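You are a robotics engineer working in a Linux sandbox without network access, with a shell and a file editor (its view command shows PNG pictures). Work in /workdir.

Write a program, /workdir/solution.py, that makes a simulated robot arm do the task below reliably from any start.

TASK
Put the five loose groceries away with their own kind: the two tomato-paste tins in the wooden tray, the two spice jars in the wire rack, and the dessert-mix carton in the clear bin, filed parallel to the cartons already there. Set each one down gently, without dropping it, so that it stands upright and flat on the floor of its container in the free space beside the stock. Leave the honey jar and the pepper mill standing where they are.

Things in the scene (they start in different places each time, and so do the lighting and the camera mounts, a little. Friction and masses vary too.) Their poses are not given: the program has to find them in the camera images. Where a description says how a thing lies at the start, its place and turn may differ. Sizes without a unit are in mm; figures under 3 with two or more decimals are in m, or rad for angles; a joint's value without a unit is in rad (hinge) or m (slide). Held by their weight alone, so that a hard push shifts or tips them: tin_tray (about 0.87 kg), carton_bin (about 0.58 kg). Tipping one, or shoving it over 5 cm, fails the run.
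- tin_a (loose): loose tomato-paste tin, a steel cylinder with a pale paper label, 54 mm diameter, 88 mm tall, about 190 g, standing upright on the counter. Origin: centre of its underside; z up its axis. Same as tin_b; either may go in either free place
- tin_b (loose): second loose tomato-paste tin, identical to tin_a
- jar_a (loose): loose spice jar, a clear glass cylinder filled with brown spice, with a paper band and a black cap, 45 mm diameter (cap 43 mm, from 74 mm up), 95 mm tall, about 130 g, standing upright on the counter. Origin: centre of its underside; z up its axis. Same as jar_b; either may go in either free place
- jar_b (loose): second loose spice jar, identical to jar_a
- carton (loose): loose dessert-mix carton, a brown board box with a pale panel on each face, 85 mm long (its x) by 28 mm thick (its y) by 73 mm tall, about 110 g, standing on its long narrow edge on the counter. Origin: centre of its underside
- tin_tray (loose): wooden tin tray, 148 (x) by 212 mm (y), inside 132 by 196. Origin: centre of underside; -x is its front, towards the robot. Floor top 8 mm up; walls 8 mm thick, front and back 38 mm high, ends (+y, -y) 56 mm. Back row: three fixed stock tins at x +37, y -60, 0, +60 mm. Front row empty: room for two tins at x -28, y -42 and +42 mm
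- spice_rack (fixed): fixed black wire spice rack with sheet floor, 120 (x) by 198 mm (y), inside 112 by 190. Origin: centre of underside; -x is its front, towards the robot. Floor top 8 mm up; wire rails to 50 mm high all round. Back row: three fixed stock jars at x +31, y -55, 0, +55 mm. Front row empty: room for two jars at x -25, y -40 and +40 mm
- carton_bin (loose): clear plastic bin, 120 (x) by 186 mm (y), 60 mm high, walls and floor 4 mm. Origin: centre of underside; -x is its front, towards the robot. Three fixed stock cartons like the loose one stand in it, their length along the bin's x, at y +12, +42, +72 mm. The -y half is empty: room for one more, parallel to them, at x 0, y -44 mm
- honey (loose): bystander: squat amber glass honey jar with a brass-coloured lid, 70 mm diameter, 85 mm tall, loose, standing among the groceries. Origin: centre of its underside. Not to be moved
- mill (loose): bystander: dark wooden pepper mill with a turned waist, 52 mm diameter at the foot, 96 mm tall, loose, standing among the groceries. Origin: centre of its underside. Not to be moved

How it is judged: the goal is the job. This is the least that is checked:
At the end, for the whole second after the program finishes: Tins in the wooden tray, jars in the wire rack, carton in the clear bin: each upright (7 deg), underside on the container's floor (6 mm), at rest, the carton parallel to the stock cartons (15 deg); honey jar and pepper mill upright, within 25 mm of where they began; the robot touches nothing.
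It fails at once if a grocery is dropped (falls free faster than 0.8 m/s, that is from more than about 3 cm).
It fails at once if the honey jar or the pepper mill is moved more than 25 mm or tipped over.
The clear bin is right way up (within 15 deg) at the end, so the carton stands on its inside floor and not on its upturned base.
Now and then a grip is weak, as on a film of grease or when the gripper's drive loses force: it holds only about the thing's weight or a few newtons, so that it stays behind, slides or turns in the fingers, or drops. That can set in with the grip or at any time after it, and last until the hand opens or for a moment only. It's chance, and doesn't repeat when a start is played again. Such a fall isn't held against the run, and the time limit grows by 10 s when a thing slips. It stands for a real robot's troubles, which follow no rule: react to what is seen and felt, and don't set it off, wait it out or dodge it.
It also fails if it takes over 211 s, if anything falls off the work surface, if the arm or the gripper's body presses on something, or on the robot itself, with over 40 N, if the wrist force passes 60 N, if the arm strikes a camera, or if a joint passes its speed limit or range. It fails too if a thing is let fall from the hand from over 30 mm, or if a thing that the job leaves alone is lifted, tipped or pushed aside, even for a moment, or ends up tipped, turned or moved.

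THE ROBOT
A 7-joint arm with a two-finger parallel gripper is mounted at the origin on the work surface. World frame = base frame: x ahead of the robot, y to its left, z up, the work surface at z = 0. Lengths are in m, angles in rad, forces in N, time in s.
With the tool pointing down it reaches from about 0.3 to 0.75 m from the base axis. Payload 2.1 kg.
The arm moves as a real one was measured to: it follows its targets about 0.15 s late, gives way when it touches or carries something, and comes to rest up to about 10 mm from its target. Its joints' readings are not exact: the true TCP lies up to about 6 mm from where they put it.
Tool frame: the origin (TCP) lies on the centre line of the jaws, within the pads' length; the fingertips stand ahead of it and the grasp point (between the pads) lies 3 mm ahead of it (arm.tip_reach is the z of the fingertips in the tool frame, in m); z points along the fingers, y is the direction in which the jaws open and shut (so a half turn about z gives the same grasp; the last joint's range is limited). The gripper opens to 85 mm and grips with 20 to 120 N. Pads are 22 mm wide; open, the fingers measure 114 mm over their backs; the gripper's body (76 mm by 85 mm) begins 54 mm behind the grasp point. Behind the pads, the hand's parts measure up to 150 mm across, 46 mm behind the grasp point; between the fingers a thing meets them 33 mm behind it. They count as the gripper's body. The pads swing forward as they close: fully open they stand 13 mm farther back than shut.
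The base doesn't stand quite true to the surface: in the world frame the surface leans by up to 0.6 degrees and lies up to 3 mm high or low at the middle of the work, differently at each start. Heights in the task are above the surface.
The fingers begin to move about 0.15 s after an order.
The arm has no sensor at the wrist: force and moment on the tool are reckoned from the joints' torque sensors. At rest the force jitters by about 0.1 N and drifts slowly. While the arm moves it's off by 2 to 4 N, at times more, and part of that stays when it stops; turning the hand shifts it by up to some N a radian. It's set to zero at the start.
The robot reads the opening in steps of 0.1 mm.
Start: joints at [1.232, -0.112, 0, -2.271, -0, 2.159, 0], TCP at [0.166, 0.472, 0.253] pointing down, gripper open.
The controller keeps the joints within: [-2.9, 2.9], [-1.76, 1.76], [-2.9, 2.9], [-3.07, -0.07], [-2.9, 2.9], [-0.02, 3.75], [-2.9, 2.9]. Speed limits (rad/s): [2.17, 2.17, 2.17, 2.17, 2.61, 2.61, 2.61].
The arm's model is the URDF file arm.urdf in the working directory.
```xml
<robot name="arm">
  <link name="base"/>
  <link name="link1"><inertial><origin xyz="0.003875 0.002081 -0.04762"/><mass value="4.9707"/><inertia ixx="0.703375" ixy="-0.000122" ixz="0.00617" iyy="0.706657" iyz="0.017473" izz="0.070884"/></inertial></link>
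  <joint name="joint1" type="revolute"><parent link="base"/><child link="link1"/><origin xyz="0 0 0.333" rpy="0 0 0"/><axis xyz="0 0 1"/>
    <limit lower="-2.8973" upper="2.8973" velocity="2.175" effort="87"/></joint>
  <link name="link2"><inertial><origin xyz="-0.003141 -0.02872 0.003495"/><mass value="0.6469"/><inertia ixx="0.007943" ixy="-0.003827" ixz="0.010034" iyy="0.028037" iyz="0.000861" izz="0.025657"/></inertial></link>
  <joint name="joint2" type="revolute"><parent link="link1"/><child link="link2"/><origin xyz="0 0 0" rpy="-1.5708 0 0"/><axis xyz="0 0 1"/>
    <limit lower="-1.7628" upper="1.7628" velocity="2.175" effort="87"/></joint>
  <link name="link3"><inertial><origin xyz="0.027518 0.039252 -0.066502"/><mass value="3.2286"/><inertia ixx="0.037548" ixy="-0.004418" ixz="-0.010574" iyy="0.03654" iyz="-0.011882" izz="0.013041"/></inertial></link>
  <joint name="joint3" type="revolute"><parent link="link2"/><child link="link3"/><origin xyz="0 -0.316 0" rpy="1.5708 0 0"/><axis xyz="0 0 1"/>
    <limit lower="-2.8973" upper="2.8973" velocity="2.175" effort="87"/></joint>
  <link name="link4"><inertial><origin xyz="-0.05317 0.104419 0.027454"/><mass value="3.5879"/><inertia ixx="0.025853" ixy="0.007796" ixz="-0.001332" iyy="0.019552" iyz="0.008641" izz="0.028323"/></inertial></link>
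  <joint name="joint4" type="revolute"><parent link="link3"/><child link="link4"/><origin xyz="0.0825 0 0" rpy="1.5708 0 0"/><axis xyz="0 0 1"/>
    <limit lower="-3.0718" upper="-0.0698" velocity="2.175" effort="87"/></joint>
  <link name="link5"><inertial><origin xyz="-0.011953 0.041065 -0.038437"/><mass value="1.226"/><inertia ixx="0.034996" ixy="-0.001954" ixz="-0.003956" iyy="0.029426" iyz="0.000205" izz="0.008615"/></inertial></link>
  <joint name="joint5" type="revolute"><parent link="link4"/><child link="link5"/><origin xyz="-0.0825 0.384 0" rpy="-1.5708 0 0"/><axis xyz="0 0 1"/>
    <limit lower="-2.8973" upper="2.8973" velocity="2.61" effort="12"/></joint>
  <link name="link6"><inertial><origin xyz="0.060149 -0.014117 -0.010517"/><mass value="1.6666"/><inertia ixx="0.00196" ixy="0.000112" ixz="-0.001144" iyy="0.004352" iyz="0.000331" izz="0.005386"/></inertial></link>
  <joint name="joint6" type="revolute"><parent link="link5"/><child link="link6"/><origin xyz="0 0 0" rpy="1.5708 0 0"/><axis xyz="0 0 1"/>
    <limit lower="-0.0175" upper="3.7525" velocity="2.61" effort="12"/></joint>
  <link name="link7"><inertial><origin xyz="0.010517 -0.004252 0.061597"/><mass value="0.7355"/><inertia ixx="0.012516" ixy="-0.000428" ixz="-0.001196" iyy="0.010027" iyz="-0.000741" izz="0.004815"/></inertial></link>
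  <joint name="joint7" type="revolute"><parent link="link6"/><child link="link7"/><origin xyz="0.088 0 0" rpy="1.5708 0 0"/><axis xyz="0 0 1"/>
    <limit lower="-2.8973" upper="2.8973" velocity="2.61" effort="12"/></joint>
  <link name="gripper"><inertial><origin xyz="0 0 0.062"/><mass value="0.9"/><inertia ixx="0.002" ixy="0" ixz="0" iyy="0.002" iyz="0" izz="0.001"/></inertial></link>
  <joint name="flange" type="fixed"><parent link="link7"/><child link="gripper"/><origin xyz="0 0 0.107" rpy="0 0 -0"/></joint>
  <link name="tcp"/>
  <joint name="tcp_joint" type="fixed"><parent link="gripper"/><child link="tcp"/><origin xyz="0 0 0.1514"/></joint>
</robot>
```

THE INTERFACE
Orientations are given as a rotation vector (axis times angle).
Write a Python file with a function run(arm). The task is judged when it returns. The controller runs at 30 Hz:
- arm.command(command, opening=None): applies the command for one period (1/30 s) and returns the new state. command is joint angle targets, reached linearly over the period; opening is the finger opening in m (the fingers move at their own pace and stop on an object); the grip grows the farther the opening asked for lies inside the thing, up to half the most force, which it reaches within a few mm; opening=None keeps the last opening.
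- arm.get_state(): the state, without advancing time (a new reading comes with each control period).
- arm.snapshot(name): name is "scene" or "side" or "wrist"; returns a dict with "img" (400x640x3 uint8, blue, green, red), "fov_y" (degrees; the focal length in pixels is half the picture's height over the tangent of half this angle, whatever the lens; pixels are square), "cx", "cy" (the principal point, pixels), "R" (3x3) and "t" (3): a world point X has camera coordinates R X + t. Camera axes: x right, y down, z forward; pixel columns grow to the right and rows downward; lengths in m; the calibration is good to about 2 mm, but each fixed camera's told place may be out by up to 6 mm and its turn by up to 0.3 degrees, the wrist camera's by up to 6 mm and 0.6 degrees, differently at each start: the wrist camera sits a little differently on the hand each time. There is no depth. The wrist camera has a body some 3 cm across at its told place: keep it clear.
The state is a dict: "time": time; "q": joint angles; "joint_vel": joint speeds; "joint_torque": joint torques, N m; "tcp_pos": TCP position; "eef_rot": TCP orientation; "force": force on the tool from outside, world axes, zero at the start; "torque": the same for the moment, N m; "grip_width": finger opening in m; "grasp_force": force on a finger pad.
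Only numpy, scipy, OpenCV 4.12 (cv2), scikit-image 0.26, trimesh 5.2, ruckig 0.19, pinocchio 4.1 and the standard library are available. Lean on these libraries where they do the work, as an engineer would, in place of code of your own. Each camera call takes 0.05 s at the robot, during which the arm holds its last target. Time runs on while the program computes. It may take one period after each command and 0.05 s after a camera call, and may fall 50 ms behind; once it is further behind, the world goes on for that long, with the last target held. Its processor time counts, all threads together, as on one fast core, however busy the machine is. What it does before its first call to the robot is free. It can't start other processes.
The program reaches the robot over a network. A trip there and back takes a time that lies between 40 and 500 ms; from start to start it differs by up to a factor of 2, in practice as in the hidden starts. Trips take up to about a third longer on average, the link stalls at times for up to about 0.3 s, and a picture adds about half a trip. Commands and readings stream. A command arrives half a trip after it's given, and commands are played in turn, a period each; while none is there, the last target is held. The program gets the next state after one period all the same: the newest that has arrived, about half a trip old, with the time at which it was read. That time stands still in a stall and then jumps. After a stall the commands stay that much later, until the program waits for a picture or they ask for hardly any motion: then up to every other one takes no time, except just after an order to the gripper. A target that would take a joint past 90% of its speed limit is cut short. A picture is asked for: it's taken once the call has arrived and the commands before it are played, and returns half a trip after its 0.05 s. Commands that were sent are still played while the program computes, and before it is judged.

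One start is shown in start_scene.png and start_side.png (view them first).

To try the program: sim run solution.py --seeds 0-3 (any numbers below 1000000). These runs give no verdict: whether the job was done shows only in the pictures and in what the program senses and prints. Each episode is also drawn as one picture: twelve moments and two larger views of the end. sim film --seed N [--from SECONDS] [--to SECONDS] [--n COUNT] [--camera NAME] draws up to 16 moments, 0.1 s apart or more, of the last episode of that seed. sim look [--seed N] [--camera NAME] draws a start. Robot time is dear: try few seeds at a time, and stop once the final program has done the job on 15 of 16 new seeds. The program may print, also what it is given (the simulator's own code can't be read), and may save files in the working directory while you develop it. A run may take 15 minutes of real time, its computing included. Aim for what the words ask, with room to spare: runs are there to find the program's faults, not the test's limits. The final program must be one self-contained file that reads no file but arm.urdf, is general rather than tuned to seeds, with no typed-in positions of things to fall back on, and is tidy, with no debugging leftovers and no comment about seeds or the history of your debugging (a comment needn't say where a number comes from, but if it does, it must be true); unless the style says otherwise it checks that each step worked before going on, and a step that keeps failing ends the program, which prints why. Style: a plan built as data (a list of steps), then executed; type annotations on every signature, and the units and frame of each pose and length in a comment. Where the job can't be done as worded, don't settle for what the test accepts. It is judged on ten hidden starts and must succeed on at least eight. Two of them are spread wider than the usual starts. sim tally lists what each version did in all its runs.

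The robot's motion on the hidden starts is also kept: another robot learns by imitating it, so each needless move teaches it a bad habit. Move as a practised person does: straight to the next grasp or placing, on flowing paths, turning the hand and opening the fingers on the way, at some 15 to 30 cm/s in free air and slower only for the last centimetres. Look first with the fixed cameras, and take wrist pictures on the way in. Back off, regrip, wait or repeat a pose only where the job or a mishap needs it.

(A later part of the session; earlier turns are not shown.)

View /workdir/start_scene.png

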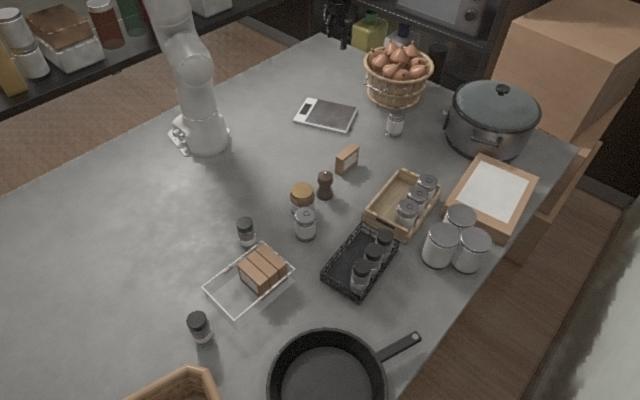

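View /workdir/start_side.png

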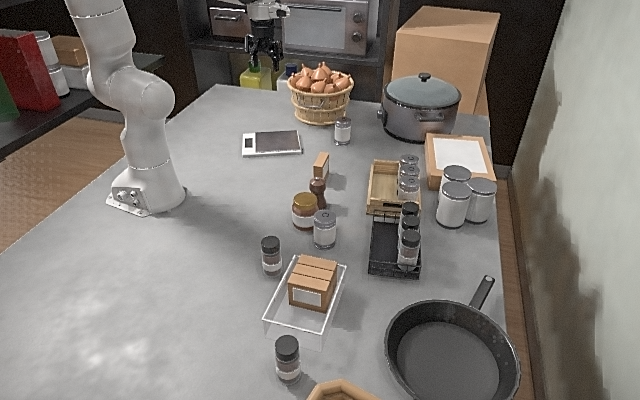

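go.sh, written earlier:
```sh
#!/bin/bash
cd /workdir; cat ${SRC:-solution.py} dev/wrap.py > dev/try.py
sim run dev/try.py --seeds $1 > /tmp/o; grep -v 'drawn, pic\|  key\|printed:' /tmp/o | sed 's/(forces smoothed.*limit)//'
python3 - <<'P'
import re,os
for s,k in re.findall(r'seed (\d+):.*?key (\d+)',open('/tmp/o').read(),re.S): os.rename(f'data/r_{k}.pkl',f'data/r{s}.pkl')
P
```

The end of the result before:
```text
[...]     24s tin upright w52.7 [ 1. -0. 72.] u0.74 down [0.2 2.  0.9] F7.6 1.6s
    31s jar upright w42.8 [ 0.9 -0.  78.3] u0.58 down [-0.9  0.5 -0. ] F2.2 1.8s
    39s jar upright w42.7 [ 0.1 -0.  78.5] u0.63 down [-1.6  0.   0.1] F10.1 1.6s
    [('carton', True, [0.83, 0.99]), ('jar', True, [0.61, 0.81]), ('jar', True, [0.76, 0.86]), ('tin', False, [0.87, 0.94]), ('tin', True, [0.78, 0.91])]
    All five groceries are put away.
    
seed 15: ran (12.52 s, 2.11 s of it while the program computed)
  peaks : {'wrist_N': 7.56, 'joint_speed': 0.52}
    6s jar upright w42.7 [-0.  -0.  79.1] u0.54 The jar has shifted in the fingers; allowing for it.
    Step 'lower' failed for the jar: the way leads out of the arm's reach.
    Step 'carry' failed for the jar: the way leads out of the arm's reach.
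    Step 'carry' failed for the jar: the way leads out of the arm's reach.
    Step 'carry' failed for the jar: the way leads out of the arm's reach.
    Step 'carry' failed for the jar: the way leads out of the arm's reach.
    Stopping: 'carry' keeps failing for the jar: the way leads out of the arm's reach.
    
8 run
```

```bash
cd /workdir; cat > dev/ov.py <<'E'
import sys;sys.path.insert(0,'dev')
from det import *
np.set_printoptions(precision=1,suppress=True,linewidth=170)
K=Kinematics()
def frames(s):
    d=pickle.load(open(f'data/r{s}.pkl','rb'));P=d['pics'];M=d['marks'];X=np.linalg.inv(camera_pose(P[0][2]))@K.pose(P[0][3]['q'])
    for i,(n,li,p,st) in enumerate(P):
        if n!='wrist' or i<3:continue
        j=max(k for k,m in enumerate(M) if m[2]<=i);m=M[j];m2=M[min(j+1,len(M)-1)]
        S=Scene(K,[Thing(k) for k in KINDS]);S.mean=m2[4];v=View(n,p,K.solve(camera_pose(p)@X,st['q']))
        yield p['img'],v,S,m,m2,st
if __name__=='__main__':
  ims=[]
  for a in sys.argv[1:]:
    s,i0,i1=map(int,a.split(':'))
    for img,v,S,m,m2,st in list(frames(s))[i0:i1]:
        it=[(k,p) for k,p,_ in m2[5]]+([(m2[3],S.hand(v.q)@m2[6])] if m2[6] is not None else [])
        im=draw(img,v,[(k,S.apparent(v,SHAPES[k],p)[1]) for k,p in it],1);cv2.putText(im,f"{s} {m[0]} {st['time']:.1f}",(5,20),0,.6,(0,0,255));ims.append(im)
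        print(s,m[0],S.mean[12:28]*1e3,st['tcp_pos']*1e3,st['q'])
  ims+=[ims[0]*0]*(-len(ims)%3);cv2.imwrite('pics/z.png',np.vstack([np.hstack(ims[i:i+3]) for i in range(0,len(ims),3)]))
E
python3 dev/ov.py 11:0:10 15:0:2
```

View /workdir/pics/z.png

```text
11 inspect [ -1.8  -2.5  -2.8   1.7  -1.4   0.4   0.3   1.6   0.5  -5.2   5.  -16.5   2.4  -0.4   0.9   0.6] [499.7 461.1 162.3] [ 0.8  0.5 -0.  -1.7 -0.   2.2  0.8]
11 carry [ -2.   -2.2  -2.3   0.4  -2.8   0.3   0.4  -0.    0.5  -3.3  11.8 -15.1   8.2  -1.4   0.7   2. ] [634.6 125.3 206.3] [ 0.2  0.4 -0.  -1.8 -0.   2.2  0.3]
11 carry [ -2.   -2.1  -2.2   3.9  -6.9  -1.5  -0.4   0.1  -0.9  -1.   18.8 -11.3   5.2  -0.8   2.9   1.6] [ 480.5 -294.9  198. ] [-0.5  0.1 -0.  -2.1 -0.   2.3 -0.5]
11 carry [-2.  -1.7 -1.5  3.9 -8.6 -2.   0.9 -0.4 -1.5 -0.4 19.3 -9.9  5.1 -1.   3.2  0.9] [ 470.7 -378.   197.8] [-0.7  0.2 -0.  -2.  -0.   2.2 -0.6]
11 carry [ -1.9  -1.7  -1.7   5.1  -9.9  -2.7   1.   -0.5  -2.5  -0.6  22.3 -10.    1.8  -0.8   2.6   0.9] [627.8  44.  204.7] [ 0.1  0.3  0.  -1.9 -0.   2.2  0.2]
11 lower [-1.8 -1.5 -3.2  5.6 -9.1 -2.2  1.2  0.2 -2.  -2.8 20.1 -6.4  4.  -0.6  2.8  1.2] [621.4  35.9 123.5] [ 0.   0.9  0.  -1.1  0.   1.5  0.1]
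11 carry [-1.6 -2.9 -5.   0.1 -9.  -2.2  1.9  2.1 -3.5 -6.1 21.2  1.4  2.2 -1.4  3.5 -0.1] [619.8  39.3 210.4] [ 0.   0.8  0.  -1.   0.   1.3  0.1]
11 lower [-1.6 -2.9 -4.8 -0.2 -8.8 -2.2  1.3  2.1 -2.8 -6.1 20.9  1.6  2.5 -1.6  3.7 -0.1] [625.4  37.9 122. ] [ 0.   0.9  0.  -1.1  0.   1.4  0.1]
11 carry [-1.5 -3.2 -5.2 -1.2 -9.3 -2.3  1.3  2.7 -2.4 -6.1 19.9  2.3  3.  -1.7  3.6 -0.6] [620.5  38.7 211.6] [ 0.   0.8  0.  -1.   0.   1.3  0.1]
11 lower [-1.5 -3.2 -5.1 -1.2 -9.3 -2.3  0.9  2.8 -2.  -6.2 19.7  2.4  3.1 -1.8  3.7 -0.6] [625.7  38.3 121.7] [ 0.   0.9  0.  -1.1  0.   1.4  0.1]
15 inspect [  5.    0.4   0.4   1.1  -0.   -1.1   0.8   1.5   0.7  -2.7   4.7 -11.1  13.   -0.1  -0.3   4.6] [379.8 415.  161.2] [ 0.8  0.2 -0.  -2.2 -0.   2.3  0.8]
15 carry [ 4.9  0.6  1.5 -0.7 -1.6 -1.2  2.4  2.5  2.4 -3.   6.2 -6.2 20.4 -0.1 -0.9  3.9] [671.7  94.  206.2] [ 0.2  0.4 -0.  -1.6 -0.   2.1  0.1]
```

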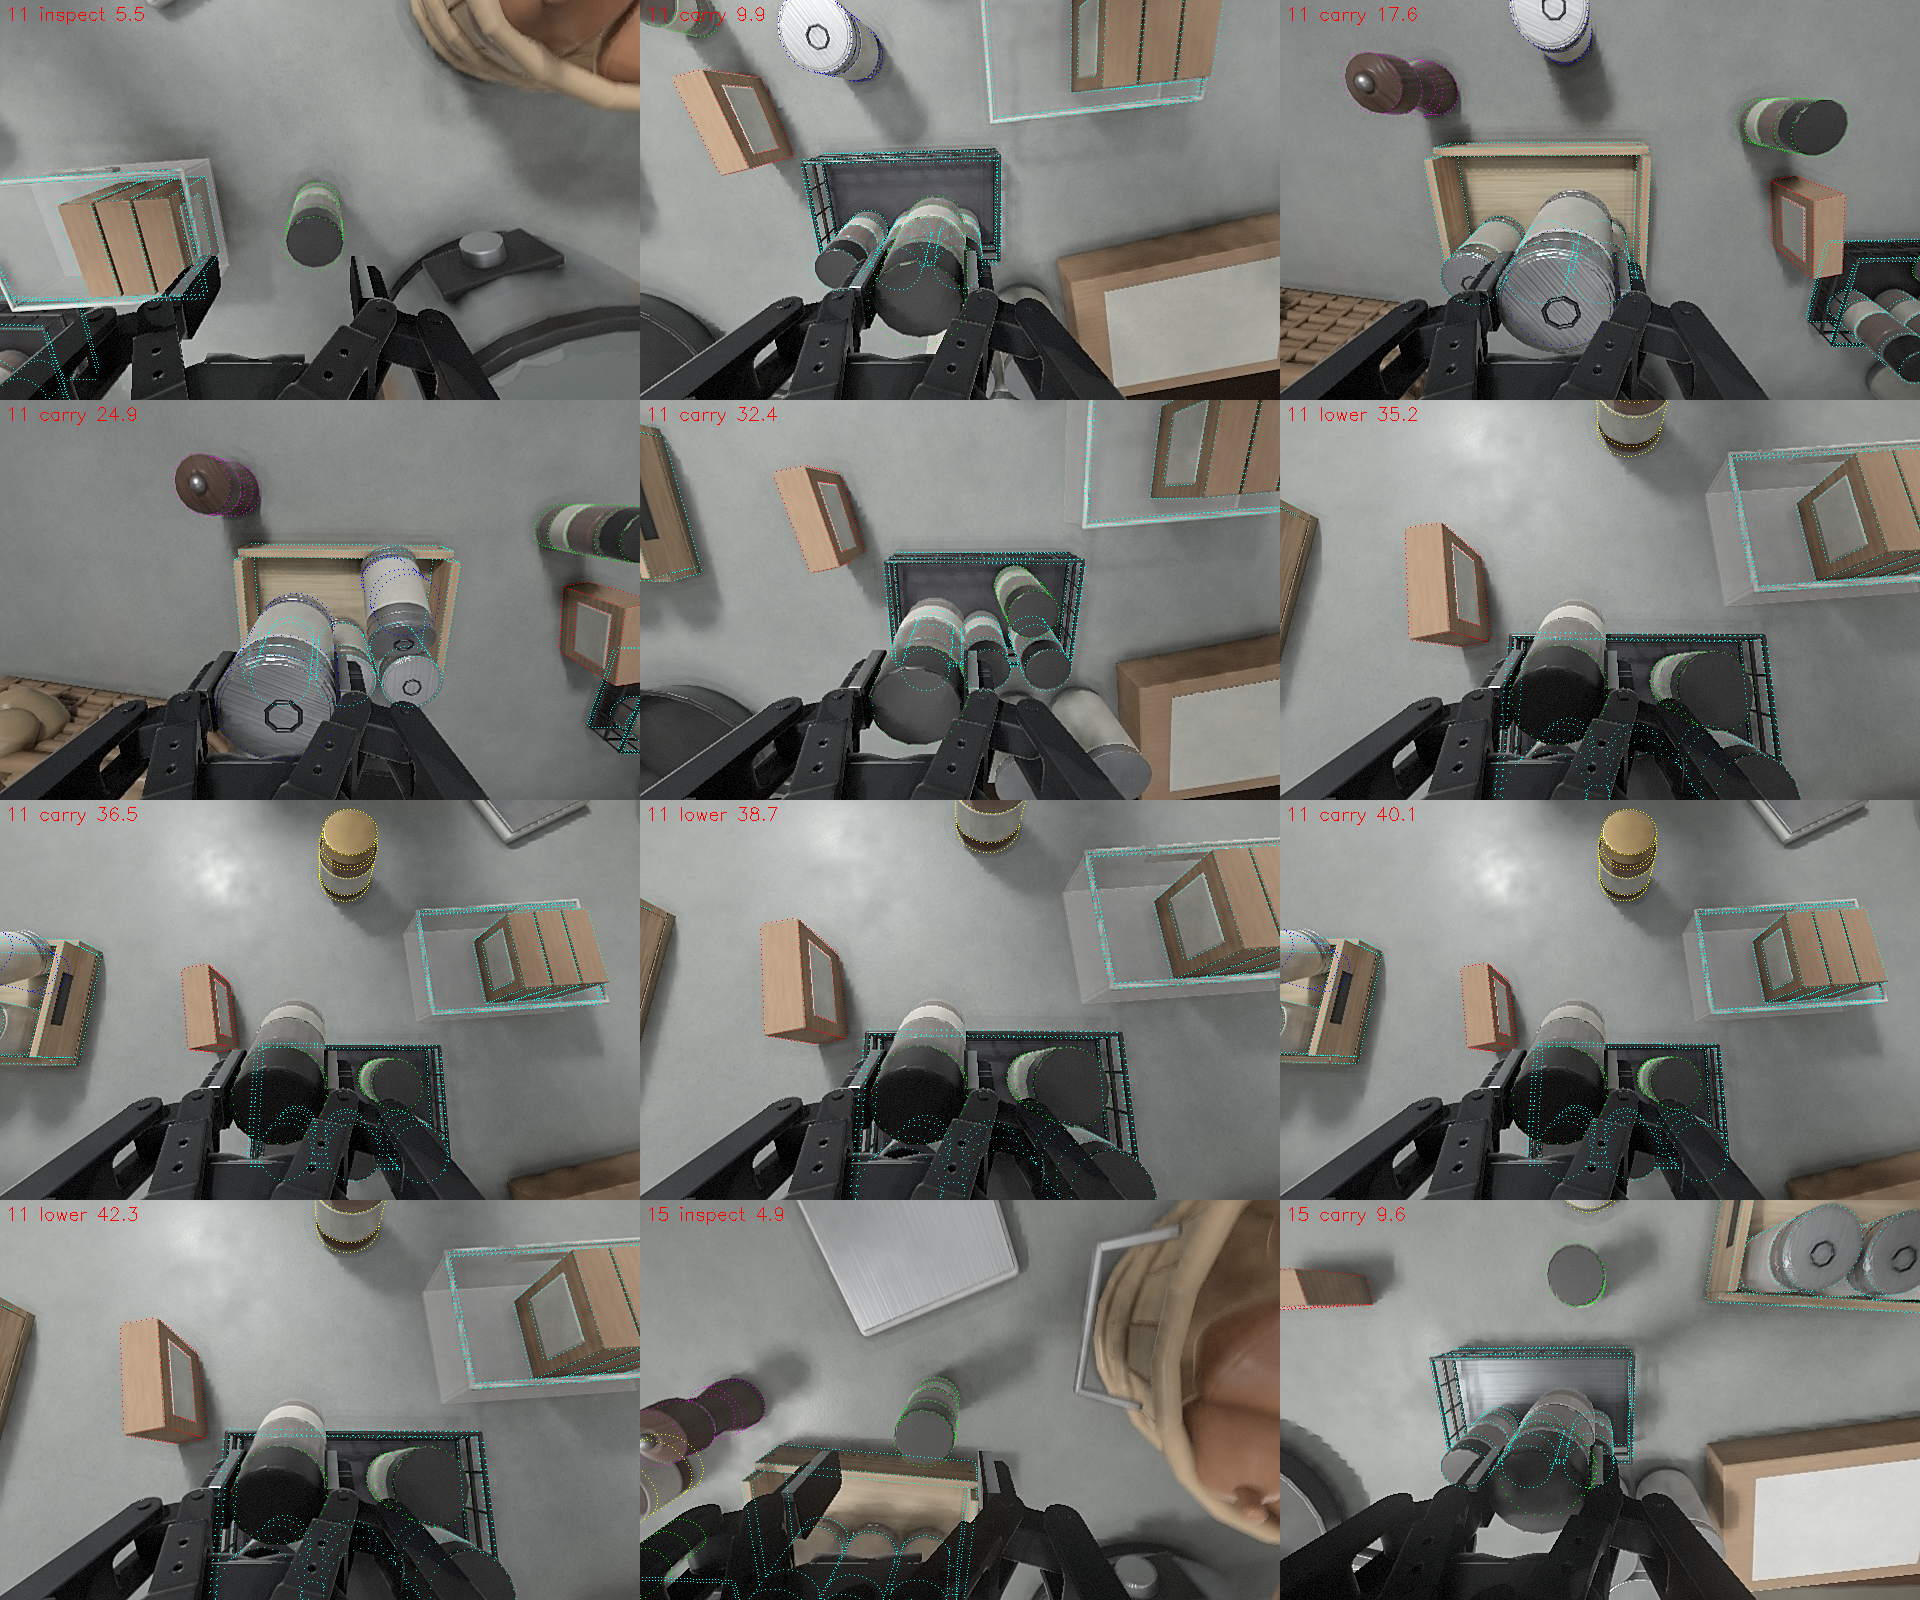

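```bash
cd /workdir; cat > dev/ih.py <<'E'
import sys;sys.path.insert(0,'dev')
from ov import *
plane=np.eye(3)[[0,2]]
for s in (5,7,8,9,10,11,12,13,14,15):
  for img,v,S,m,m2,st in list(frames(s))[:5 if s==11 else 99]:
    if m[0]!='carry':continue
    sh=SHAPES[m[3]];w=st['grip_width']/2;g=m[6]
    F=Shape([Part((-.012,y,-.05),(.012,y+.016,.02),'black') for y in(w-.001,-w-.015)]);sc=[S.apparent(v,F,S.hand(v.q))];hand=sc[0][1]
    out=[];t0=time.time()
    for tilt in np.radians(range(-30,31,10)):
        gg=turned([0,tilt,0])@g
        f=fit_outline(v,sh,hand@gg,sc,(lattice(.015,.0015,plane)+.009*UP)@hand[:3,:3].T,np.array([.003,.002,.003,.01,.08,.01]))
        p=np.linalg.inv(hand)@twisted(hand@gg,f.twist,apply(hand@gg,sh.centre))
        out.append((f.support,np.degrees(pin.log3(p[:3,:3]@g[:3,:3].T)[1]),*(p-g)[[0,2],3]*1e3))
    f=fit_outline(v,sh,hand@g,sc,lattice(.003,.001,np.eye(3)),np.array([.002,.002,.002,.01,.01,.01]))
    b=max(out);print(s,m[3],'usual %.2f best %.2f'%(f.support,b[0]),np.array(b[1:]),' '.join('%.2f'%o[0] for o in out),'%.2f'%(time.time()-t0))
E
OMP_NUM_THREADS=1 python3 dev/ih.py;python3 dev/l.py 8 43.9 47.5 2
```

```text
5 tin usual 0.75 best 0.79 [21.9 29.7  0.4] 0.39 0.44 0.67 0.76 0.51 0.79 0.69 0.03
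5 tin usual 0.82 best 0.81 [ 31.1  41.5 -10.9] 0.55 0.54 0.59 0.78 0.57 0.75 0.81 0.02
5 carton usual 0.94 best 0.89 [0.6 2.3 1.4] 0.68 0.59 0.63 0.89 0.67 0.67 0.73 0.02
5 jar usual 0.81 best 0.81 [30.1 44.9 -6.6] 0.48 0.55 0.55 0.73 0.49 0.49 0.81 0.03
5 jar usual 0.75 best 0.87 [30.8 43.6 -7.6] 0.56 0.54 0.62 0.71 0.47 0.59 0.87 0.03
7 tin usual 0.89 best 0.79 [19.6 31.4 -8.7] 0.50 0.60 0.67 0.77 0.56 0.79 0.75 0.02
7 carton usual 0.91 best 0.90 [0.4 1.3 1.3] 0.59 0.62 0.72 0.90 0.86 0.61 0.59 0.02
7 jar usual 0.84 best 0.77 [ 30.2  40.6 -10.3] 0.50 0.48 0.61 0.73 0.50 0.57 0.77 0.02
7 tin usual 0.80 best 0.89 [ 30.5  46.9 -14.8] 0.50 0.68 0.64 0.82 0.52 0.75 0.89 0.02
7 jar usual 0.72 best 0.78 [30.  44.2 -6. ] 0.51 0.60 0.56 0.71 0.55 0.63 0.78 0.02
8 tin usual 0.82 best 0.88 [ 0.2  0.5 -1. ] 0.50 0.53 0.56 0.88 0.58 0.64 0.69 0.02
8 jar usual 0.76 best 0.84 [30.1 43.3 -7.2] 0.50 0.50 0.57 0.75 0.55 0.54 0.84 0.02
8 carton usual 0.90 best 0.84 [ 0.6  2.2 -0.5] 0.50 0.58 0.56 0.84 0.62 0.54 0.51 0.02
8 tin usual 0.81 best 0.80 [ 0.1 -0.3 -1.9] 0.40 0.57 0.59 0.80 0.58 0.63 0.78 0.02
8 jar usual 0.77 best 0.68 [-0.1 -0.3 -4.5] 0.62 0.60 0.62 0.68 0.63 0.58 0.67 0.02
9 tin usual 0.84 best 0.91 [-0.7 -1.1 -0.3] 0.61 0.59 0.62 0.91 0.55 0.71 0.67 0.02
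9 jar usual 0.77 best 0.80 [31.  47.3 -8.8] 0.56 0.56 0.58 0.77 0.64 0.61 0.80 0.02
9 carton usual 0.88 best 0.88 [-0.   1.1  2.9] 0.58 0.58 0.64 0.88 0.75 0.74 0.64 0.02
9 jar usual 0.76 best 0.80 [30.7 44.6 -8.2] 0.57 0.49 0.59 0.75 0.63 0.62 0.80 0.02
9 tin usual 0.78 best 0.78 [-0.2  0.1 -1.3] 0.51 0.56 0.63 0.78 0.50 0.62 0.78 0.02
10 tin usual 0.64 best 0.75 [20.1 37.7 -8.7] 0.51 0.53 0.61 0.73 0.52 0.75 0.71 0.02
10 tin usual 0.67 best 0.82 [-0.1 -1.4 -4.8] 0.59 0.67 0.66 0.82 0.47 0.76 0.76 0.02
10 jar usual 0.75 best 0.71 [0.  2.4 1. ] 0.57 0.56 0.63 0.71 0.58 0.55 0.71 0.03
10 carton usual 0.92 best 0.95 [-0.2  0.4  5.5] 0.56 0.51 0.60 0.95 0.74 0.64 0.63 0.02
10 jar usual 0.84 best 0.81 [-0.2  1.2  3. ] 0.56 0.50 0.50 0.81 0.60 0.60 0.72 0.03
11 jar usual 0.65 best 0.87 [30.3 45.1 -3.8] 0.43 0.46 0.55 0.66 0.64 0.64 0.87 0.02
11 tin usual 0.81 best 0.73 [-0.4 -0.5  1.8] 0.44 0.48 0.45 0.73 0.60 0.57 0.69 0.02
11 tin usual 0.82 best 0.90 [ 0.7 -0.7 -5.7] 0.57 0.54 0.60 0.90 0.56 0.52 0.72 0.02
11 jar usual 0.61 best 0.77 [31.1 47.2 -6.3] 0.48 0.53 0.47 0.59 0.58 0.45 0.77 0.02
12 tin usual 0.88 best 0.86 [ 0.5 -0.7 -4.6] 0.59 0.62 0.68 0.86 0.61 0.68 0.75 0.02
12 jar usual 0.77 best 0.82 [-0.1  4.6  1.3] 0.61 0.62 0.57 0.82 0.55 0.55 0.75 0.02
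12 jar usual 0.69 best 0.74 [ 31.   42.  -11.6] 0.52 0.63 0.61 0.66 0.72 0.67 0.74 0.03
12 tin usual 0.83 best 0.85 [-0.2 -0.6 -1.5] 0.55 0.66 0.76 0.85 0.57 0.66 0.75 0.02
12 carton usual 0.90 best 0.90 [ 0.1 -0.1  1.9] 0.59 0.68 0.62 0.90 0.75 0.77 0.61 0.02
13 jar usual 0.79 best 0.79 [ 0.   0.  -1.3] 0.49 0.51 0.55 0.79 0.69 0.59 0.74 0.03
13 tin usual 0.91 best 0.91 [-0.3 -0.4 -1.2] 0.50 0.56 0.65 0.91 0.46 0.71 0.67 0.02
13 tin usual 0.89 best 0.77 [20.2 32.2 -7.1] 0.61 0.58 0.76 0.76 0.49 0.77 0.68 0.02
13 carton usual 0.91 best 0.90 [-0.6  1.8  2. ] 0.55 0.65 0.53 0.90 0.65 0.78 0.59 0.02
13 jar usual 0.74 best 0.77 [31.  45.1 -9.5] 0.48 0.56 0.62 0.73 0.60 0.66 0.77 0.02
14 tin usual 0.90 best 0.86 [30.7 42.7 -4.8] 0.46 0.57 0.63 0.82 0.58 0.67 0.86 0.02
14 carton usual 0.85 best 0.88 [-0.  -0.2  0. ] 0.67 0.68 0.64 0.88 0.73 0.70 0.72 0.02
14 tin usual 0.93 best 0.95 [ 0.4 -0.1 -1.1] 0.55 0.64 0.67 0.95 0.61 0.70 0.75 0.02
14 jar usual 0.65 best 0.79 [30.7 45.7 -7.1] 0.60 0.54 0.62 0.71 0.45 0.68 0.79 0.02
14 jar usual 0.83 best 0.76 [0.4 2.2 1.8] 0.51 0.57 0.53 0.76 0.55 0.63 0.74 0.02
15 jar usual 0.82 best 0.81 [ 31.1  40.  -12. ] 0.46 0.50 0.55 0.75 0.56 0.47 0.81 0.02
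carry 43.92 zd 128.9 z 81.9 [-0.9 -0.2] [-1.2  5.3  3. ] o 31 w 42.8 g 63.2
carry 43.98 zd 147.2 z 82.0 [-0.8 -0.2] [-1.3  5.3  1.1] o 31 w 42.8 g 63.1
carry 44.04 zd 165.9 z 82.5 [-0.7 -0.5] [-1.2  5.2 -2.2] o 31 w 42.8 g 62.9
carry 44.12 zd 183.8 z 86.3 [ 0.1 -2.8] [-1.   5.9 -3.9] o 31 w 42.8 g 62.9
carry 44.18 zd 198.7 z 95.1 [ 0.3 -9.5] [-2.3  6.2 -4.7] o 31 w 42.8 g 62.9
carry 44.24 zd 208.4 z 107.2 [ -0.8 -22.3] [-2.1  5.5 -4.3] o 31 w 42.8 g 62.3
carry 44.33 zd 213.5 z 130.1 [ -2.8 -39.9] [-0.5  4.7 -3.1] o 31 w 44.1 g 20.4
carry 44.38 zd 216.1 z 148.0 [ -5.8 -55.7] [-1.   5.7 -3.8] o 31 w 44.4 g 9.4
carry 44.45 zd 217.2 z 168.2 [ -7.7 -61.8] [-1.   4.5 -2.5] o 31 w 42.5 g 63.3
lower 44.51 zd 217.2 z 184.6 [ -8.2 -59.8] [-2.   2.7 -1.4] o 31 w 42.5 g 63.3
lower 44.58 zd 216.8 z 201.6 [ -7.6 -51.6] [-2.7  1.8 -1.2] o 31 w 42.5 g 63.3
lower 44.65 zd 215.9 z 211.7 [ -3.8 -35.3] [-1.   1.7  0.9] o 31 w 42.5 g 63.3
lower 44.72 zd 214.2 z 216.6 [  3.7 -10.4] [-0.1  3.8  2. ] o 31 w 42.5 g 63.3
lower 44.78 zd 211.5 z 217.7 [11.7 18.8] [ 0.6  6.1 -1. ] o 31 w 42.5 g 63.3
lower 44.84 zd 206.0 z 217.1 [16.4 42. ] [-0.3  8.2 -1.8] o 31 w 42.5 g 63.3
lower 44.92 zd 195.5 z 216.4 [17.2 54.8] [-1.9  6.1 -1.2] o 31 w 42.5 g 63.3
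lower 44.98 zd 180.2 z 216.3 [15.9 55.7] [-1.5  4.5 -1.2] o 31 w 42.5 g 63.3
lower 45.05 zd 163.2 z 216.5 [11.  50.1] [-1.6  5.8 -0.7] o 31 w 42.5 g 63.3
lower 45.12 zd 147.7 z 216.6 [ 5.8 41.9] [-1.6  5.6 -1.2] o 31 w 42.5 g 63.3
lower 45.18 zd 134.6 z 215.8 [ 0.7 31. ] [-2.1  6.3 -0.1] o 31 w 42.5 g 63.3
lower 45.25 zd 123.9 z 211.8 [-3.5 19.5] [-2.5  3.8  1.6] o 31 w 42.5 g 63.3
lower 45.32 zd 115.2 z 202.4 [-5.7 10.2] [-2.8  2.9  1.2] o 31 w 42.5 g 63.3
lower 45.38 zd 108.0 z 189.0 [-6.2  5.6] [-2.7  3.7 -0.9] o 31 w 42.5 g 63.3
lower 45.45 zd 102.2 z 168.3 [-4.7  3.5] [-1.7  3.8 -1.9] o 31 w 42.5 g 63.3
lower 45.52 zd 97.4 z 150.2 [-2.9  2.8] [-1.3  4.3 -1.8] o 31 w 42.5 g 63.3
lower 45.57 zd 93.4 z 138.6 [-2.   2.3] [-1.9  5.1 -2.5] o 31 w 42.5 g 63.3
lower 45.64 zd 90.2 z 125.1 [-1.3  1.4] [-1.6  4.2 -2.2] o 31 w 42.5 g 63.3
lower 45.72 zd 87.6 z 115.9 [-0.8  0.9] [-1.1  5.2 -2.3] o 31 w 42.5 g 63.3
lower 45.79 zd 85.4 z 109.4 [-0.6  0.6] [-2.2  5.1 -1. ] o 31 w 42.5 g 63.3
lower 45.85 zd 83.6 z 105.4 [-0.6  0.6] [-1.6  3.9 -0.5] o 31 w 42.5 g 63.4
lower 45.92 zd 82.0 z 101.3 [-0.7  0.7] [-1.4  3.6 -0.1] o 31 w 42.5 g 63.4
lower 45.98 zd 80.5 z 97.4 [-0.8  0.9] [-0.8  4.2 -0.1] o 31 w 42.5 g 63.4
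lower 46.05 zd 79.1 z 93.9 [-0.9  0.9] [-0.3  4.2 -0.5] o 31 w 42.5 g 63.4
lower 46.12 zd 77.6 z 90.8 [-0.9  0.9] [-0.9  4.6 -0.9] o 31 w 42.5 g 63.4
lower 46.18 zd 76.1 z 88.2 [-0.8  0.8] [ 0.   4.9 -0.9] o 31 w 42.5 g 63.4
lower 46.26 zd 74.7 z 86.2 [-0.6  0.6] [0.  5.2 3.8] o 31 w 42.5 g 64.0
lower 46.33 zd 73.2 z 86.3 [-0.2  0.2] [-0.3  5.8  1. ] o 31 w 42.5 g 63.7
lower 46.38 zd 71.8 z 86.2 [-0.2  0.1] [-0.3  6.   2.2] o 31 w 42.5 g 63.7
release 46.45 zd 73.2 z 86.2 [-0.1  0.1] [-0.4  6.1  3.7] o 57 w 42.5 g 63.9
release 46.52 zd 75.9 z 86.1 [ 0.  -0.1] [-0.8  6.2  4.7] o 57 w 42.5 g 64.1
release 46.58 zd 78.7 z 86.1 [ 0.1 -0.2] [-1.1  6.8  6.5] o 57 w 42.5 g 64.3
release 46.65 zd 81.5 z 86.0 [ 0.2 -0.4] [-1.   7.1  7.9] o 57 w 42.5 g 64.4
release 46.72 zd 84.2 z 85.9 [ 0.3 -0.5] [-0.8  7.4  9.2] o 57 w 42.5 g 64.6
release 46.78 zd 84.2 z 85.9 [ 0.4 -0.6] [-0.7  7.2  9.1] o 57 w 42.5 g 64.6
release 46.85 zd 84.2 z 85.3 [ 0.1 -0.2] [ 0.1  5.  -0.1] o 57 w 47.2 g 0.0
inspect 46.91 zd 84.3 z 83.8 [-1.  1.] [-0.1  6.4 -1.1] o 57 w 55.6 g 0.0
inspect 46.97 zd 85.2 z 83.1 [-1.5  1.6] [-0.   6.6 -1. ] o 57 w 57.0 g 0.0
inspect 47.05 zd 88.8 z 83.3 [-1.5  1.6] [ 0.1  6.  -0.5] o 57 w 57.0 g 0.0
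inspect 47.12 zd 96.5 z 83.6 [-1.4  1.5] [ 0.   6.3 -0.3] o 57 w 57.0 g 0.0
inspect 47.18 zd 108.2 z 83.6 [-1.4  1.4] [ 0.1  6.3 -0.5] o 57 w 57.0 g 0.0
inspect 47.24 zd 122.0 z 83.7 [-1.3  1.4] [ 0.1  6.4 -0.7] o 57 w 57.0 g 0.0
inspect 47.32 zd 135.6 z 84.1 [-1.2  1.3] [ 0.1  6.4 -0.8] o 57 w 57.0 g 0.0
inspect 47.38 zd 147.1 z 85.2 [-1.1  1. ] [-0.3  6.2 -1.9] o 57 w 57.0 g 0.0
inspect 47.44 zd 155.0 z 88.4 [-0.8  0.3] [-1.3  6.3 -2.4] o 71 w 57.0 g 0.0
```

```bash
cd /workdir; sed -i '/# DEBUG/d' solution.py; python3 - <<'E'
import sys;sys.path.insert(0,'dev');from ed import edit
s=open('solution.py').read()
def between(a,b): i=s.index(a);return s[i:s.index(b,i)]
edit(
(between('    def check_grip','    def emptied'),'''    def check_grip(self, view: View) -> None:
        """See whether the held thing has slid or turned in the fingers, and allow for it if it clearly has."""
        self.check_held()
        shape, screens = self.held.shape, [self.hand_in(view, fingers_only=True)]
        hand = screens[0][1]
        usual = fit_outline(view, shape, hand @ self.grip, screens, lattice(0.003, 0.001, np.eye(3)), TIGHT)
        if usual is None or usual.support > (0.75 if self.shaken else 0.55):
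            return
        slides = (lattice(0.015, 0.0015, np.array([[0.3, 0, 0], UP])) + 0.012 * UP) @ hand[:3, :3].T  # m, world axes
        poses = [hand @ turned([0, tilt, 0]) @ self.grip for tilt in np.radians(range(-15, 16, 5))]
        fits = [(fit, pose) for pose in poses if (fit := fit_outline(view, shape, pose, screens, slides, TIGHT))]
        fit, pose = max(fits, key=lambda pair: pair[0].support)
        if fit.support > max(usual.support + 0.12, 0.7):
            print(f"The {self.held.kind} has shifted in the fingers; allowing for it.")
            self.grip = np.linalg.inv(hand) @ planar(*fit.twist[:3]) @ pose

'''),
('''view: View) -> Body:
        """The hand as it appears in a wrist view."""
        shape = hand_shape(round(self.driver.state["grip_width"] + 0.002, 3))''','''view: View, fingers_only: bool = False) -> Body:
        """The hand as it appears in a wrist view."""
        shape = hand_shape(round(self.driver.state["grip_width"], 3), fingers_only)'''),
('def hand_shape(opening: float)','def hand_shape(opening: float, fingers_only: bool = False)'),
('for low, high in boxes])','for low, high in (boxes[:2] if fingers_only else boxes)])'),
('TRIES = 4             # mishaps with one grocery after which the program ends\n','''TRIES = 5             # mishaps with one grocery after which the program ends
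TIGHT = np.repeat([0.002, 0.01], 3)  # m and rad by which the fit of a held thing may stray
'''),
('''        self.weak = False                  # it must be set down there at once
''','''        self.landing = False               # it must be set down there and gripped anew
        self.shaken = False                # it may have moved in the fingers
'''),
('if self.held and self.weak:','if self.held and self.landing:'),
('''        self.held, self.weak, driver.load = thing, False, GROCERIES[thing.kind].weight
''','''        self.held, driver.load = thing, GROCERIES[thing.kind].weight
        self.landing = self.shaken = False
'''),
(between('        def must_land','    def lower('),'''        def must_land() -> bool:
            if driver.state["grasp_force"] >= FIRM or step.slot is None:
                return False
            self.shaken = True
            return self.refuge(step) is not None

        if step.slot is None:
            self.spot = self.righting_spot(thing)
        if not self.travel(arch(self.overhead(driver.stance), self.overhead(self.goal(step))), alarm=must_land):
            if must_land():
                self.spot, self.landing = self.refuge(step), True
            raise Mishap("the grip went weak")
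        self.check_grip(self.look())
        if self.shaken and step.slot is not None and not driver.can_reach([self.goal(step)]):
            self.spot, self.landing = self.scene.place(thing), True
            raise Mishap("it sits too crooked in the fingers")

'''),
('''    def under(self''','''    def overhead(self, stance: Array) -> Array:
        """The stance raised until the held thing clears everything."""
        lowest = apply(stance_pose(stance) @ self.grip, self.held.shape.corners)[:, 2].min()  # m, world z
        return raised(stance, max(OVERHEAD - lowest, 0))

    def under(self'''),
('''= lambda: False) -> None:
        """Move through stances to arrive at a speed in m/s, setting the opening (m) once clear of things."""''','''= lambda: False) -> bool:
        """Move through stances to arrive at a speed in m/s, setting the opening (m) once clear of things.

        Returns False if alarm() stopped the move.
        """'''),
(between('        if not driver.follow(flowing([driver.stance, *corners]','    def give_way'),'''        arrived = driver.follow(flowing([driver.stance, *corners], arrival), trouble)
        self.check_held()
        if bumped():
            self.give_way()
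            raise Mishap("the hand bumped into something")
        return arrived

'''),
(between('        if driver.state["tcp_pos"][2] > goal[2] + 0.02:','    def release'),'''        if driver.state["tcp_pos"][2] > goal[2] + 0.022:
            self.give_way()
            if step.slot is not None:
                self.travel([self.overhead(driver.stance)])
                self.shaken = True
                self.check_grip(self.look())
                self.spot, self.landing = self.scene.place(step.thing), True
                raise Mishap("it met something above the floor")
        elif not felt and driver.state["grasp_force"] >= FIRM:
            deeper = flowing([driver.stance, raised(driver.stance, -0.01)], 0.02, 0.01)
            if driver.follow(deeper, landed) and not driver.wait(landed, ECHO):
                raise Mishap("the floor was not felt")

'''),
(between('    def withdraw','    # ---- running'),'''    def withdraw(self, step: Step) -> None:
        """Lift the hand clear of the last thing, and look back at it."""
        self.travel([above(self.driver.stance, HOVER + 0.02)])
        self.look()

    def confirm(self, step: Step) -> None:
        """See that a thing put away has stayed standing: from afar if possible, else from above."""
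        scene, thing = self.scene, step.thing
        if thing.sighted:
            return
        if max(scene.measure(v, thing, scene.bodies(v, scene.others(thing))) for v in self.fixed_views()) < 0.65:
            self.inspect(step)

'''),
('''Step("withdraw", *route[-1])]''','''Step("withdraw", *route[-1]), *(Step("confirm", thing) for thing in self.groceries)]'''),
('''    slot: int | None   # the free place it is bound for; None to right it on the counter''','''    slot: int | None = None  # the free place it is bound for; None to stand it on the counter'''),
('''    action: str        #''','''    action: str              #'''),
)
E
dev/go.sh 11;dev/go.sh 15-21
```

```text
seed 11: ran (57.73 s, 1.81 s of it while the program computed)
  peaks : {'wrist_N': 12.1, 'joint_speed': 0.46}
    7s jar upright w42.4 [ 2.1 -0.  79.3] down [-0.1 -1.8  4.2] F4.4 1.8s
    15s tin upright w52.8 [-0.2 -0.  71.7] Step 'carry' failed for the tin: the grip went weak.
    down [ 1.  -1.  -7.6] F1.4 2.4s
    21s tin upright w52.8 [ 0.8 -0.  71.2] down [-1.4 -1.2  1.8] F12.6 1.7s
    28s tin upright w53.0 [ 1.8 -0.  70.7] down [0.3 0.8 1.5] F3.5 1.8s
    36s jar upright w43.3 [ 0.8 -0.  77.6] Step 'carry' failed for the jar: the grip went weak.
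    down [ 2.9  0.4 14.4] F8.7 0.9s
    41s jar upright w43.3 [ 0.9 -0.  77.4] down [-0.5  1.1  1.5] F3.6 1.8s
    48s carton upright w27.1 [ 1.4 -0.  63.3] down [-2.1  0.9 -0.7] F10.6 1.8s
    All five groceries are put away.
    
1 run
seed 15: ran (57.54 s, 2.1 s of it while the program computed)
  peaks : {'wrist_N': 12.3, 'joint_speed': 0.59}
    6s jar upright w42.7 [-0.  -0.  78.9] down [-0.2 -2.6 -0.1] F3.3 1.8s
    16s tin upright w52.7 [ 0.8 -0.  71.5] Step 'carry' failed for the tin: the grip went weak.
    down [-0.2 -1.1  4.6] F3.3 1.3s
    21s tin upright w52.7 [ 0.6 -0.  71.5] down [-1.9  1.3  1.3] F3.3 1.7s
    28s jar upright w42.7 [-0.1 -0.  79.2] Step 'carry' failed for the jar: the grip went weak.
    down [ 1.  -1.4 12.6] F17.0 0.8s
    33s jar upright w42.7 [-0.2 -0.  79.1] down [-1.  -1.4 -0.3] F12.3 1.7s
    40s carton upright w27.0 [-1.6 -0.  63.5] down [-1.7 -0.2 -0. ] F10.9 1.7s
    47s tin upright w52.7 [ 1.1 -0.  71.3] down [-2.1  1.1  2.4] F3.4 1.7s
    All five groceries are put away.
    
seed 16: ran (57.22 s, 1.84 s of it while the program computed)
  peaks : {'wrist_N': 11.07, 'joint_speed': 0.52}
    8s tin upright w52.9 [-0.  -0.  71.5] down [-0.6  0.  -0. ] F3.1 1.9s
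    15s jar upright w42.9 [ 1.9 -0.  79. ] down [-1.4 -1.   0.4] F17.4 1.8s
    25s jar upright w43.3 [ 1.5 -0.  77.8] down [-1.4 -1.1  1.2] F2.8 1.8s
    33s tin upright w52.8 [ 1.3 -0.  71.4] down [-1.2  1.4 -1.4] F10.4 1.9s
    42s carton upright w27.1 [ 1.3 -0.  62.7] Step 'carry' failed for the carton: the grip went weak.
    down [ 0.5 -0.6 -9. ] F0.8 2.3s
    48s carton upright w27.1 [ 1.  -0.  62.7] down [-1.2 -0.9 -0.4] F4.6 1.9s
    All five groceries are put away.
    
seed 17: ran (47.13 s, 2.08 s of it while the program computed)
  peaks : {'wrist_N': 9.85, 'joint_speed': 0.5}
    7s jar upright w43.0 [ 0.  -0.  79.2] down [-0.9 -0.9 -4.8] F14.4 2.0s
    16s carton upright w27.1 [ 1.8 -0.  63. ] down [-1.7  0.9 -0.5] F3.6 1.9s
    25s jar upright w42.8 [ 0.8 -0.  78. ] down [-0.6 -1.6 -1.5] F3.3 1.9s
    32s tin upright w52.7 [ 0.3 -0.  71.6] down [-0.6 -0.9 -1.1] F3.8 2.0s
    40s tin upright w52.7 [ 0.8 -0.  71.7] down [1.2 2.3 0.4] F3.1 2.0s
    All five groceries are put away.
    
seed 18: ran (52.47 s, 1.96 s of it while the program computed)
  peaks : {'wrist_N': 9.64, 'joint_speed': 0.5}
    7s jar upright w42.9 [-0.4 -0.  79.1] down [ 0.  -2.1 -0. ] F3.8 1.9s
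    15s carton upright w27.1 [ 2.3 -0.  63.2] Step 'carry' failed for the carton: the grip went weak.
    down [-0.8 -0.1 -9. ] F1.9 2.3s
    21s carton upright w27.1 [ 1.7 -0.  63.3] down [-1.3 -0.3  0.1] F2.7 1.9s
    29s jar upright w43.3 [ 0.7 -0.  77.8] down [-0.2 -0.6  0.6] F2.9 1.9s
    38s tin upright w52.8 [ 0.5 -0.  71.6] down [0.3 1.2 0.5] F1.9 1.8s
    45s tin upright w52.7 [ 0.9 -0.  72.6] down [0.2 1.7 0.2] F8.3 1.8s
    All five groceries are put away.
    
seed 19: ran (43.56 s, 2.06 s of it while the program computed)
  peaks : {'wrist_N': 9.74, 'joint_speed': 0.59}
    7s jar upright w42.9 [ 0.2 -0.  79. ] down [-0.3 -0.4 -1.3] F1.0 1.8s
    15s jar upright w42.9 [-0.2 -0.  78.3] down [-0.5 -0.4 -0.7] F1.5 1.8s
    22s carton upright w27.1 [-1.6 -0.  63.1] down [-0.8  1.3  0.7] F2.5 1.8s
    30s tin upright w52.8 [ 0.5 -0.  71.5] down [-0.5  1.7 -0.1] F1.9 1.7s
    37s tin upright w52.8 [ 1.2 -0.  71.3] down [-0.6 -0.8 -0.2] F7.9 1.7s
    All five groceries are put away.
    
seed 20: ran (44.43 s, 2.0 s of it while the program computed)
  peaks : {'wrist_N': 11.07, 'joint_speed': 0.55}
    6s tin upright w52.7 [ 1.1 -0.  71.9] down [-1.4 -1.4  3.3] F13.1 1.6s
    15s tin upright w52.8 [ 1.5 -0.  71.9] down [0.8 2.  0.2] F2.9 1.8s
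    22s carton upright w27.1 [-3.1 -0.  62.8] down [-1.8  1.1 -0.8] F3.4 1.8s
    29s jar upright w42.9 [ 1.2 -0.  78.4] down [-0.3 -1.4  1.2] F2.6 1.7s
    37s jar upright w42.9 [ 0.4 -0.  78. ] down [-1.  -2.   0.5] F9.6 1.7s
    All five groceries are put away.
    
seed 21: ran (50.25 s, 1.94 s of it while the program computed)
  peaks : {'wrist_N': 11.36, 'joint_speed': 0.57}
    7s tin upright w52.9 [ 0.8 -0.  71. ] down [-0.1  0.  -0.8] F2.1 1.8s
    14s jar upright w43.2 [ 0.3 -0.  78.4] down [-0.5  0.2 -0.7] F2.8 1.8s
    22s tin upright w52.8 [ 0.4 -0.  70.9] down [-1.  -0.7  0.1] F1.7 1.8s
    29s jar upright w42.9 [ 0.7 -0.  78.7] down [-1.7  0.9 -2.3] F11.3 1.8s
    38s carton upright w27.0 [ 0.8 -0.  63.3] down [-1.5 -1.6 -0. ] F3.2 1.7s
    All five groceries are put away.
    
7 run
```

```bash
cd /workdir; python3 - <<'E'
import sys;sys.path.insert(0,'dev');from ed import edit
edit(
('''            return self.emptied() or force - np.median(forces[:35]) > (3.0 if stalled else 9.0)
''','''            sliding_down = self.weak() and z < goal[2] + 0.002  # a weak grip cannot pass on the floor's push
            return self.emptied() or sliding_down or force - np.median(forces[:35]) > (3.0 if stalled else 9.0)
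'''),
('''        path = flowing([driver.stance, above(goal, driver.stance[2] - 0.01), raised(goal, -0.012)], 0.022, 0.013)
''','''        press = 0.004 if self.weak() else 0.012  # m by which the target may sink below the goal
        path = flowing([driver.stance, above(goal, driver.stance[2] - 0.01), raised(goal, -press)], 0.022, press)
'''),
('not felt and driver.state["grasp_force"] >= FIRM:','not felt and not self.weak():'),
('if driver.state["grasp_force"] >= FIRM or step.slot is None:','if not self.weak() or step.slot is None:'),
('lambda: driver.state["grasp_force"] > FIRM,','lambda: not self.weak(),'),
('''    def emptied(self''','''    def weak(self) -> bool:
        return self.driver.state["grasp_force"] < FIRM

    def emptied(self'''),
)
E
cat > dev/cl.py <<'E'
import sys;sys.path.insert(0,'dev')
from ov import *
for s in sys.argv[1:]:
    d=pickle.load(open(f'data/r{s}.pkl','rb'));L=d['log'];M=d['marks'];S=Scene(K,[Thing(k) for k in KINDS]);res={};weak=[]
    for j,m in enumerate(M):
        end=M[j+1][1] if j+1<len(M) else len(L);S.mean=m[4]
        for i in range(m[1],end):
            st=L[i][2];H=S.hand(st['q']);w=st['grip_width']
            if i>0 and L[i-1][2]['grasp_force']<40<=st['grasp_force']:t0=st['time']
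            if m[0] in('carry','lower') and st['grasp_force']<40<=L[i-1][2]['grasp_force']:weak.append('%.2fs z%.0f'%(st['time']-t0,H[2,3]*1e3))
            if i%2:continue
            P={'hand':apply(H,hand_shape(round(w+.002,3)).points[::2])}
            if m[6] is not None and st['grasp_force']>1:p=apply(H@m[6],SHAPES[m[3]].points);P['held']=p[p[:,2]>.035]
            for k,p,me in m[5]:
                if me and (L[i][1]<SHAPES[k].size[1]) or (j and M[j-1][0]=='release' and i<m[1]+6):continue
                if np.linalg.norm((p-H)[:2,3])>.25:continue
                for n,x in P.items():
                    key=n+'-'+('by' if k in BYSTANDERS else 'cont' if k in CONTAINERS else 'groc')
                    res[key]=min(res.get(key,(9,)),(SHAPES[k].distance(unapply(p,x)).min(),k,st['time']))
    print(s,' '.join('%s %.0f(%s %.1f)'%(k,v[0]*1e3,v[1],v[2]) for k,v in sorted(res.items())),weak)
E
OMP_NUM_THREADS=1 python3 dev/cl.py 8 9 10 11 12 13 14 15 16 17 18 19 20 21
echo "lambda job,ph,i,n,o: .085 if ph=='carry' and n==1 and 32<i<40 else o" > dev/fault; dev/go.sh 22-25; rm dev/fault; ls -t pics | head -4
```

```text
8 hand-by 59(honey 12.2) hand-cont 6(bin 27.7) hand-groc 3(tin 41.1) held-by 60(honey 51.3) held-cont 6(rack 54.5) held-groc 27(tin 39.5) ['0.33s z71', '0.81s z126']
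9 hand-by 17(honey 38.8) hand-cont 5(bin 30.1) hand-groc 4(tin 44.0) held-by 33(honey 39.1) held-cont 8(rack 35.3) held-groc 27(tin 43.0) []
10 hand-by 82(honey 26.1) hand-cont 4(bin 36.0) hand-groc 4(jar 26.0) held-by 81(honey 30.1) held-cont 7(rack 24.5) held-groc 30(tin 17.5) []
11 hand-by 59(mill 28.9) hand-cont 4(bin 53.4) hand-groc 4(jar 12.1) held-by 74(mill 31.9) held-cont 7(rack 44.0) held-groc 24(tin 31.3) ['0.23s z70', '0.23s z77']
12 hand-by 16(mill 6.7) hand-cont 3(bin 42.3) hand-groc 4(tin 34.1) held-by 40(mill 7.7) held-cont 8(rack 25.0) held-groc 26(tin 31.7) []
13 hand-by 11(honey 36.7) hand-cont 6(bin 34.7) hand-groc 2(tin 26.2) held-by 33(honey 37.7) held-cont 7(rack 9.9) held-groc 25(tin 24.5) []
14 hand-by 43(mill 14.8) hand-cont 6(bin 19.4) hand-groc 4(tin 28.7) held-by 39(mill 14.9) held-cont 7(rack 41.4) held-groc 26(tin 26.8) []
15 hand-by 53(honey 28.4) hand-cont 6(bin 44.9) hand-groc 3(tin 25.7) held-by 42(honey 28.8) held-cont 7(rack 35.4) held-groc 29(jar 35.3) ['0.37s z70', '0.23s z80']
16 hand-by 23(honey 24.9) hand-cont 7(bin 53.8) hand-groc 4(jar 30.9) held-by 45(honey 25.2) held-cont 8(rack 29.1) held-groc 26(tin 37.0) ['0.23s z64']
17 hand-by 53(honey 7.4) hand-cont 4(bin 21.4) hand-groc 3(tin 44.4) held-by 77(mill 32.3) held-cont 8(rack 11.5) held-groc 24(tin 42.6) ['0.32s z79']
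18 hand-by 16(mill 37.4) hand-cont 5(bin 26.7) hand-groc 2(jar 18.5) held-by 36(honey 16.3) held-cont 8(rack 32.1) held-groc 28(tin 48.0) ['0.26s z64', '0.30s z65']
19 hand-by 10(honey 36.1) hand-cont 4(bin 27.2) hand-groc 4(tin 34.1) held-by 40(honey 36.6) held-cont 8(rack 10.9) held-groc 28(tin 39.9) []
20 hand-by 18(honey 29.0) hand-cont 4(bin 27.7) hand-groc 3(tin 18.9) held-by 32(honey 29.5) held-cont 7(rack 39.8) held-groc 23(tin 17.3) ['0.63s z75']
21 hand-by 12(honey 21.9) hand-cont 6(bin 44.1) hand-groc 4(jar 36.0) held-by 34(honey 14.7) held-cont 7(rack 34.0) held-groc 31(tin 25.6) ['0.28s z80']
seed 22: ran (18.96 s, 3.09 s of it while the program computed)
  peaks : {'wrist_N': 7.22, 'joint_speed': 0.29}
    7s jar upright w42.8 [ 0.9 -0.  77.5] Step 'carry' failed for the jar: it fell out of the fingers.
    found tipped [643.5 124.7  83.5] 0.0
    Stopping: there is no room for the fingers round the jar.
    
seed 23: ran (18.72 s, 3.14 s of it while the program computed)
  peaks : {'wrist_N': 7.79, 'joint_speed': 0.42}
    7s jar upright w42.9 [ 0.1 -0.  77.9] Step 'carry' failed for the jar: it fell out of the fingers.
    found tipped [625.6 131.3  26.3] 0.0
    Stopping: there is no room for the fingers round the jar.
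    
seed 24: ran (52.49 s, 1.97 s of it while the program computed)
  peaks : {'wrist_N': 9.61, 'joint_speed': 0.46}
    8s carton upright w27.2 [ 0.8 -0.  63. ] Step 'carry' failed for the carton: the grip went weak.
    down [-0.4 -0.3 -0.3] F0.5 0.0s
    12s carton upright w27.1 [ 0.7 -0.  63.1] down [-2.1 -1.1  0.4] F10.1 1.8s
    20s jar upright w42.8 [ 1.4 -0.  78.9] down [-0.7  1.8  1.3] F12.0 1.7s
    28s jar upright w42.9 [ 0.2 -0.  78.6] down [-0.4  1.3 -0.2] F1.1 1.9s
    36s tin upright w52.8 [ 1.3 -0.  71.3] down [-1.6  1.4  1.8] F2.2 1.8s
    45s tin upright w53.0 [ 0.5 -0.  71.3] down [-1.9  0.9  1.3] F0.7 1.8s
    All five groceries are put away.
    
seed 25: ran (14.51 s, 2.95 s of it while the program computed)
  peaks : {'wrist_N': 6.59, 'joint_speed': 0.33}
    7s jar upright w42.8 [-0.3 -0.  78.5] Step 'carry' failed for the jar: the grip went weak.
    Step 'lower' failed for the jar: it fell out of the fingers.
    found tipped [ 348.8  126.7 3602. ] 0.0
    Stopping: the jar is out of reach.
    
4 run
film_90_25.png
film_90_24.png
film_90_23.png
film_90_22.png
```

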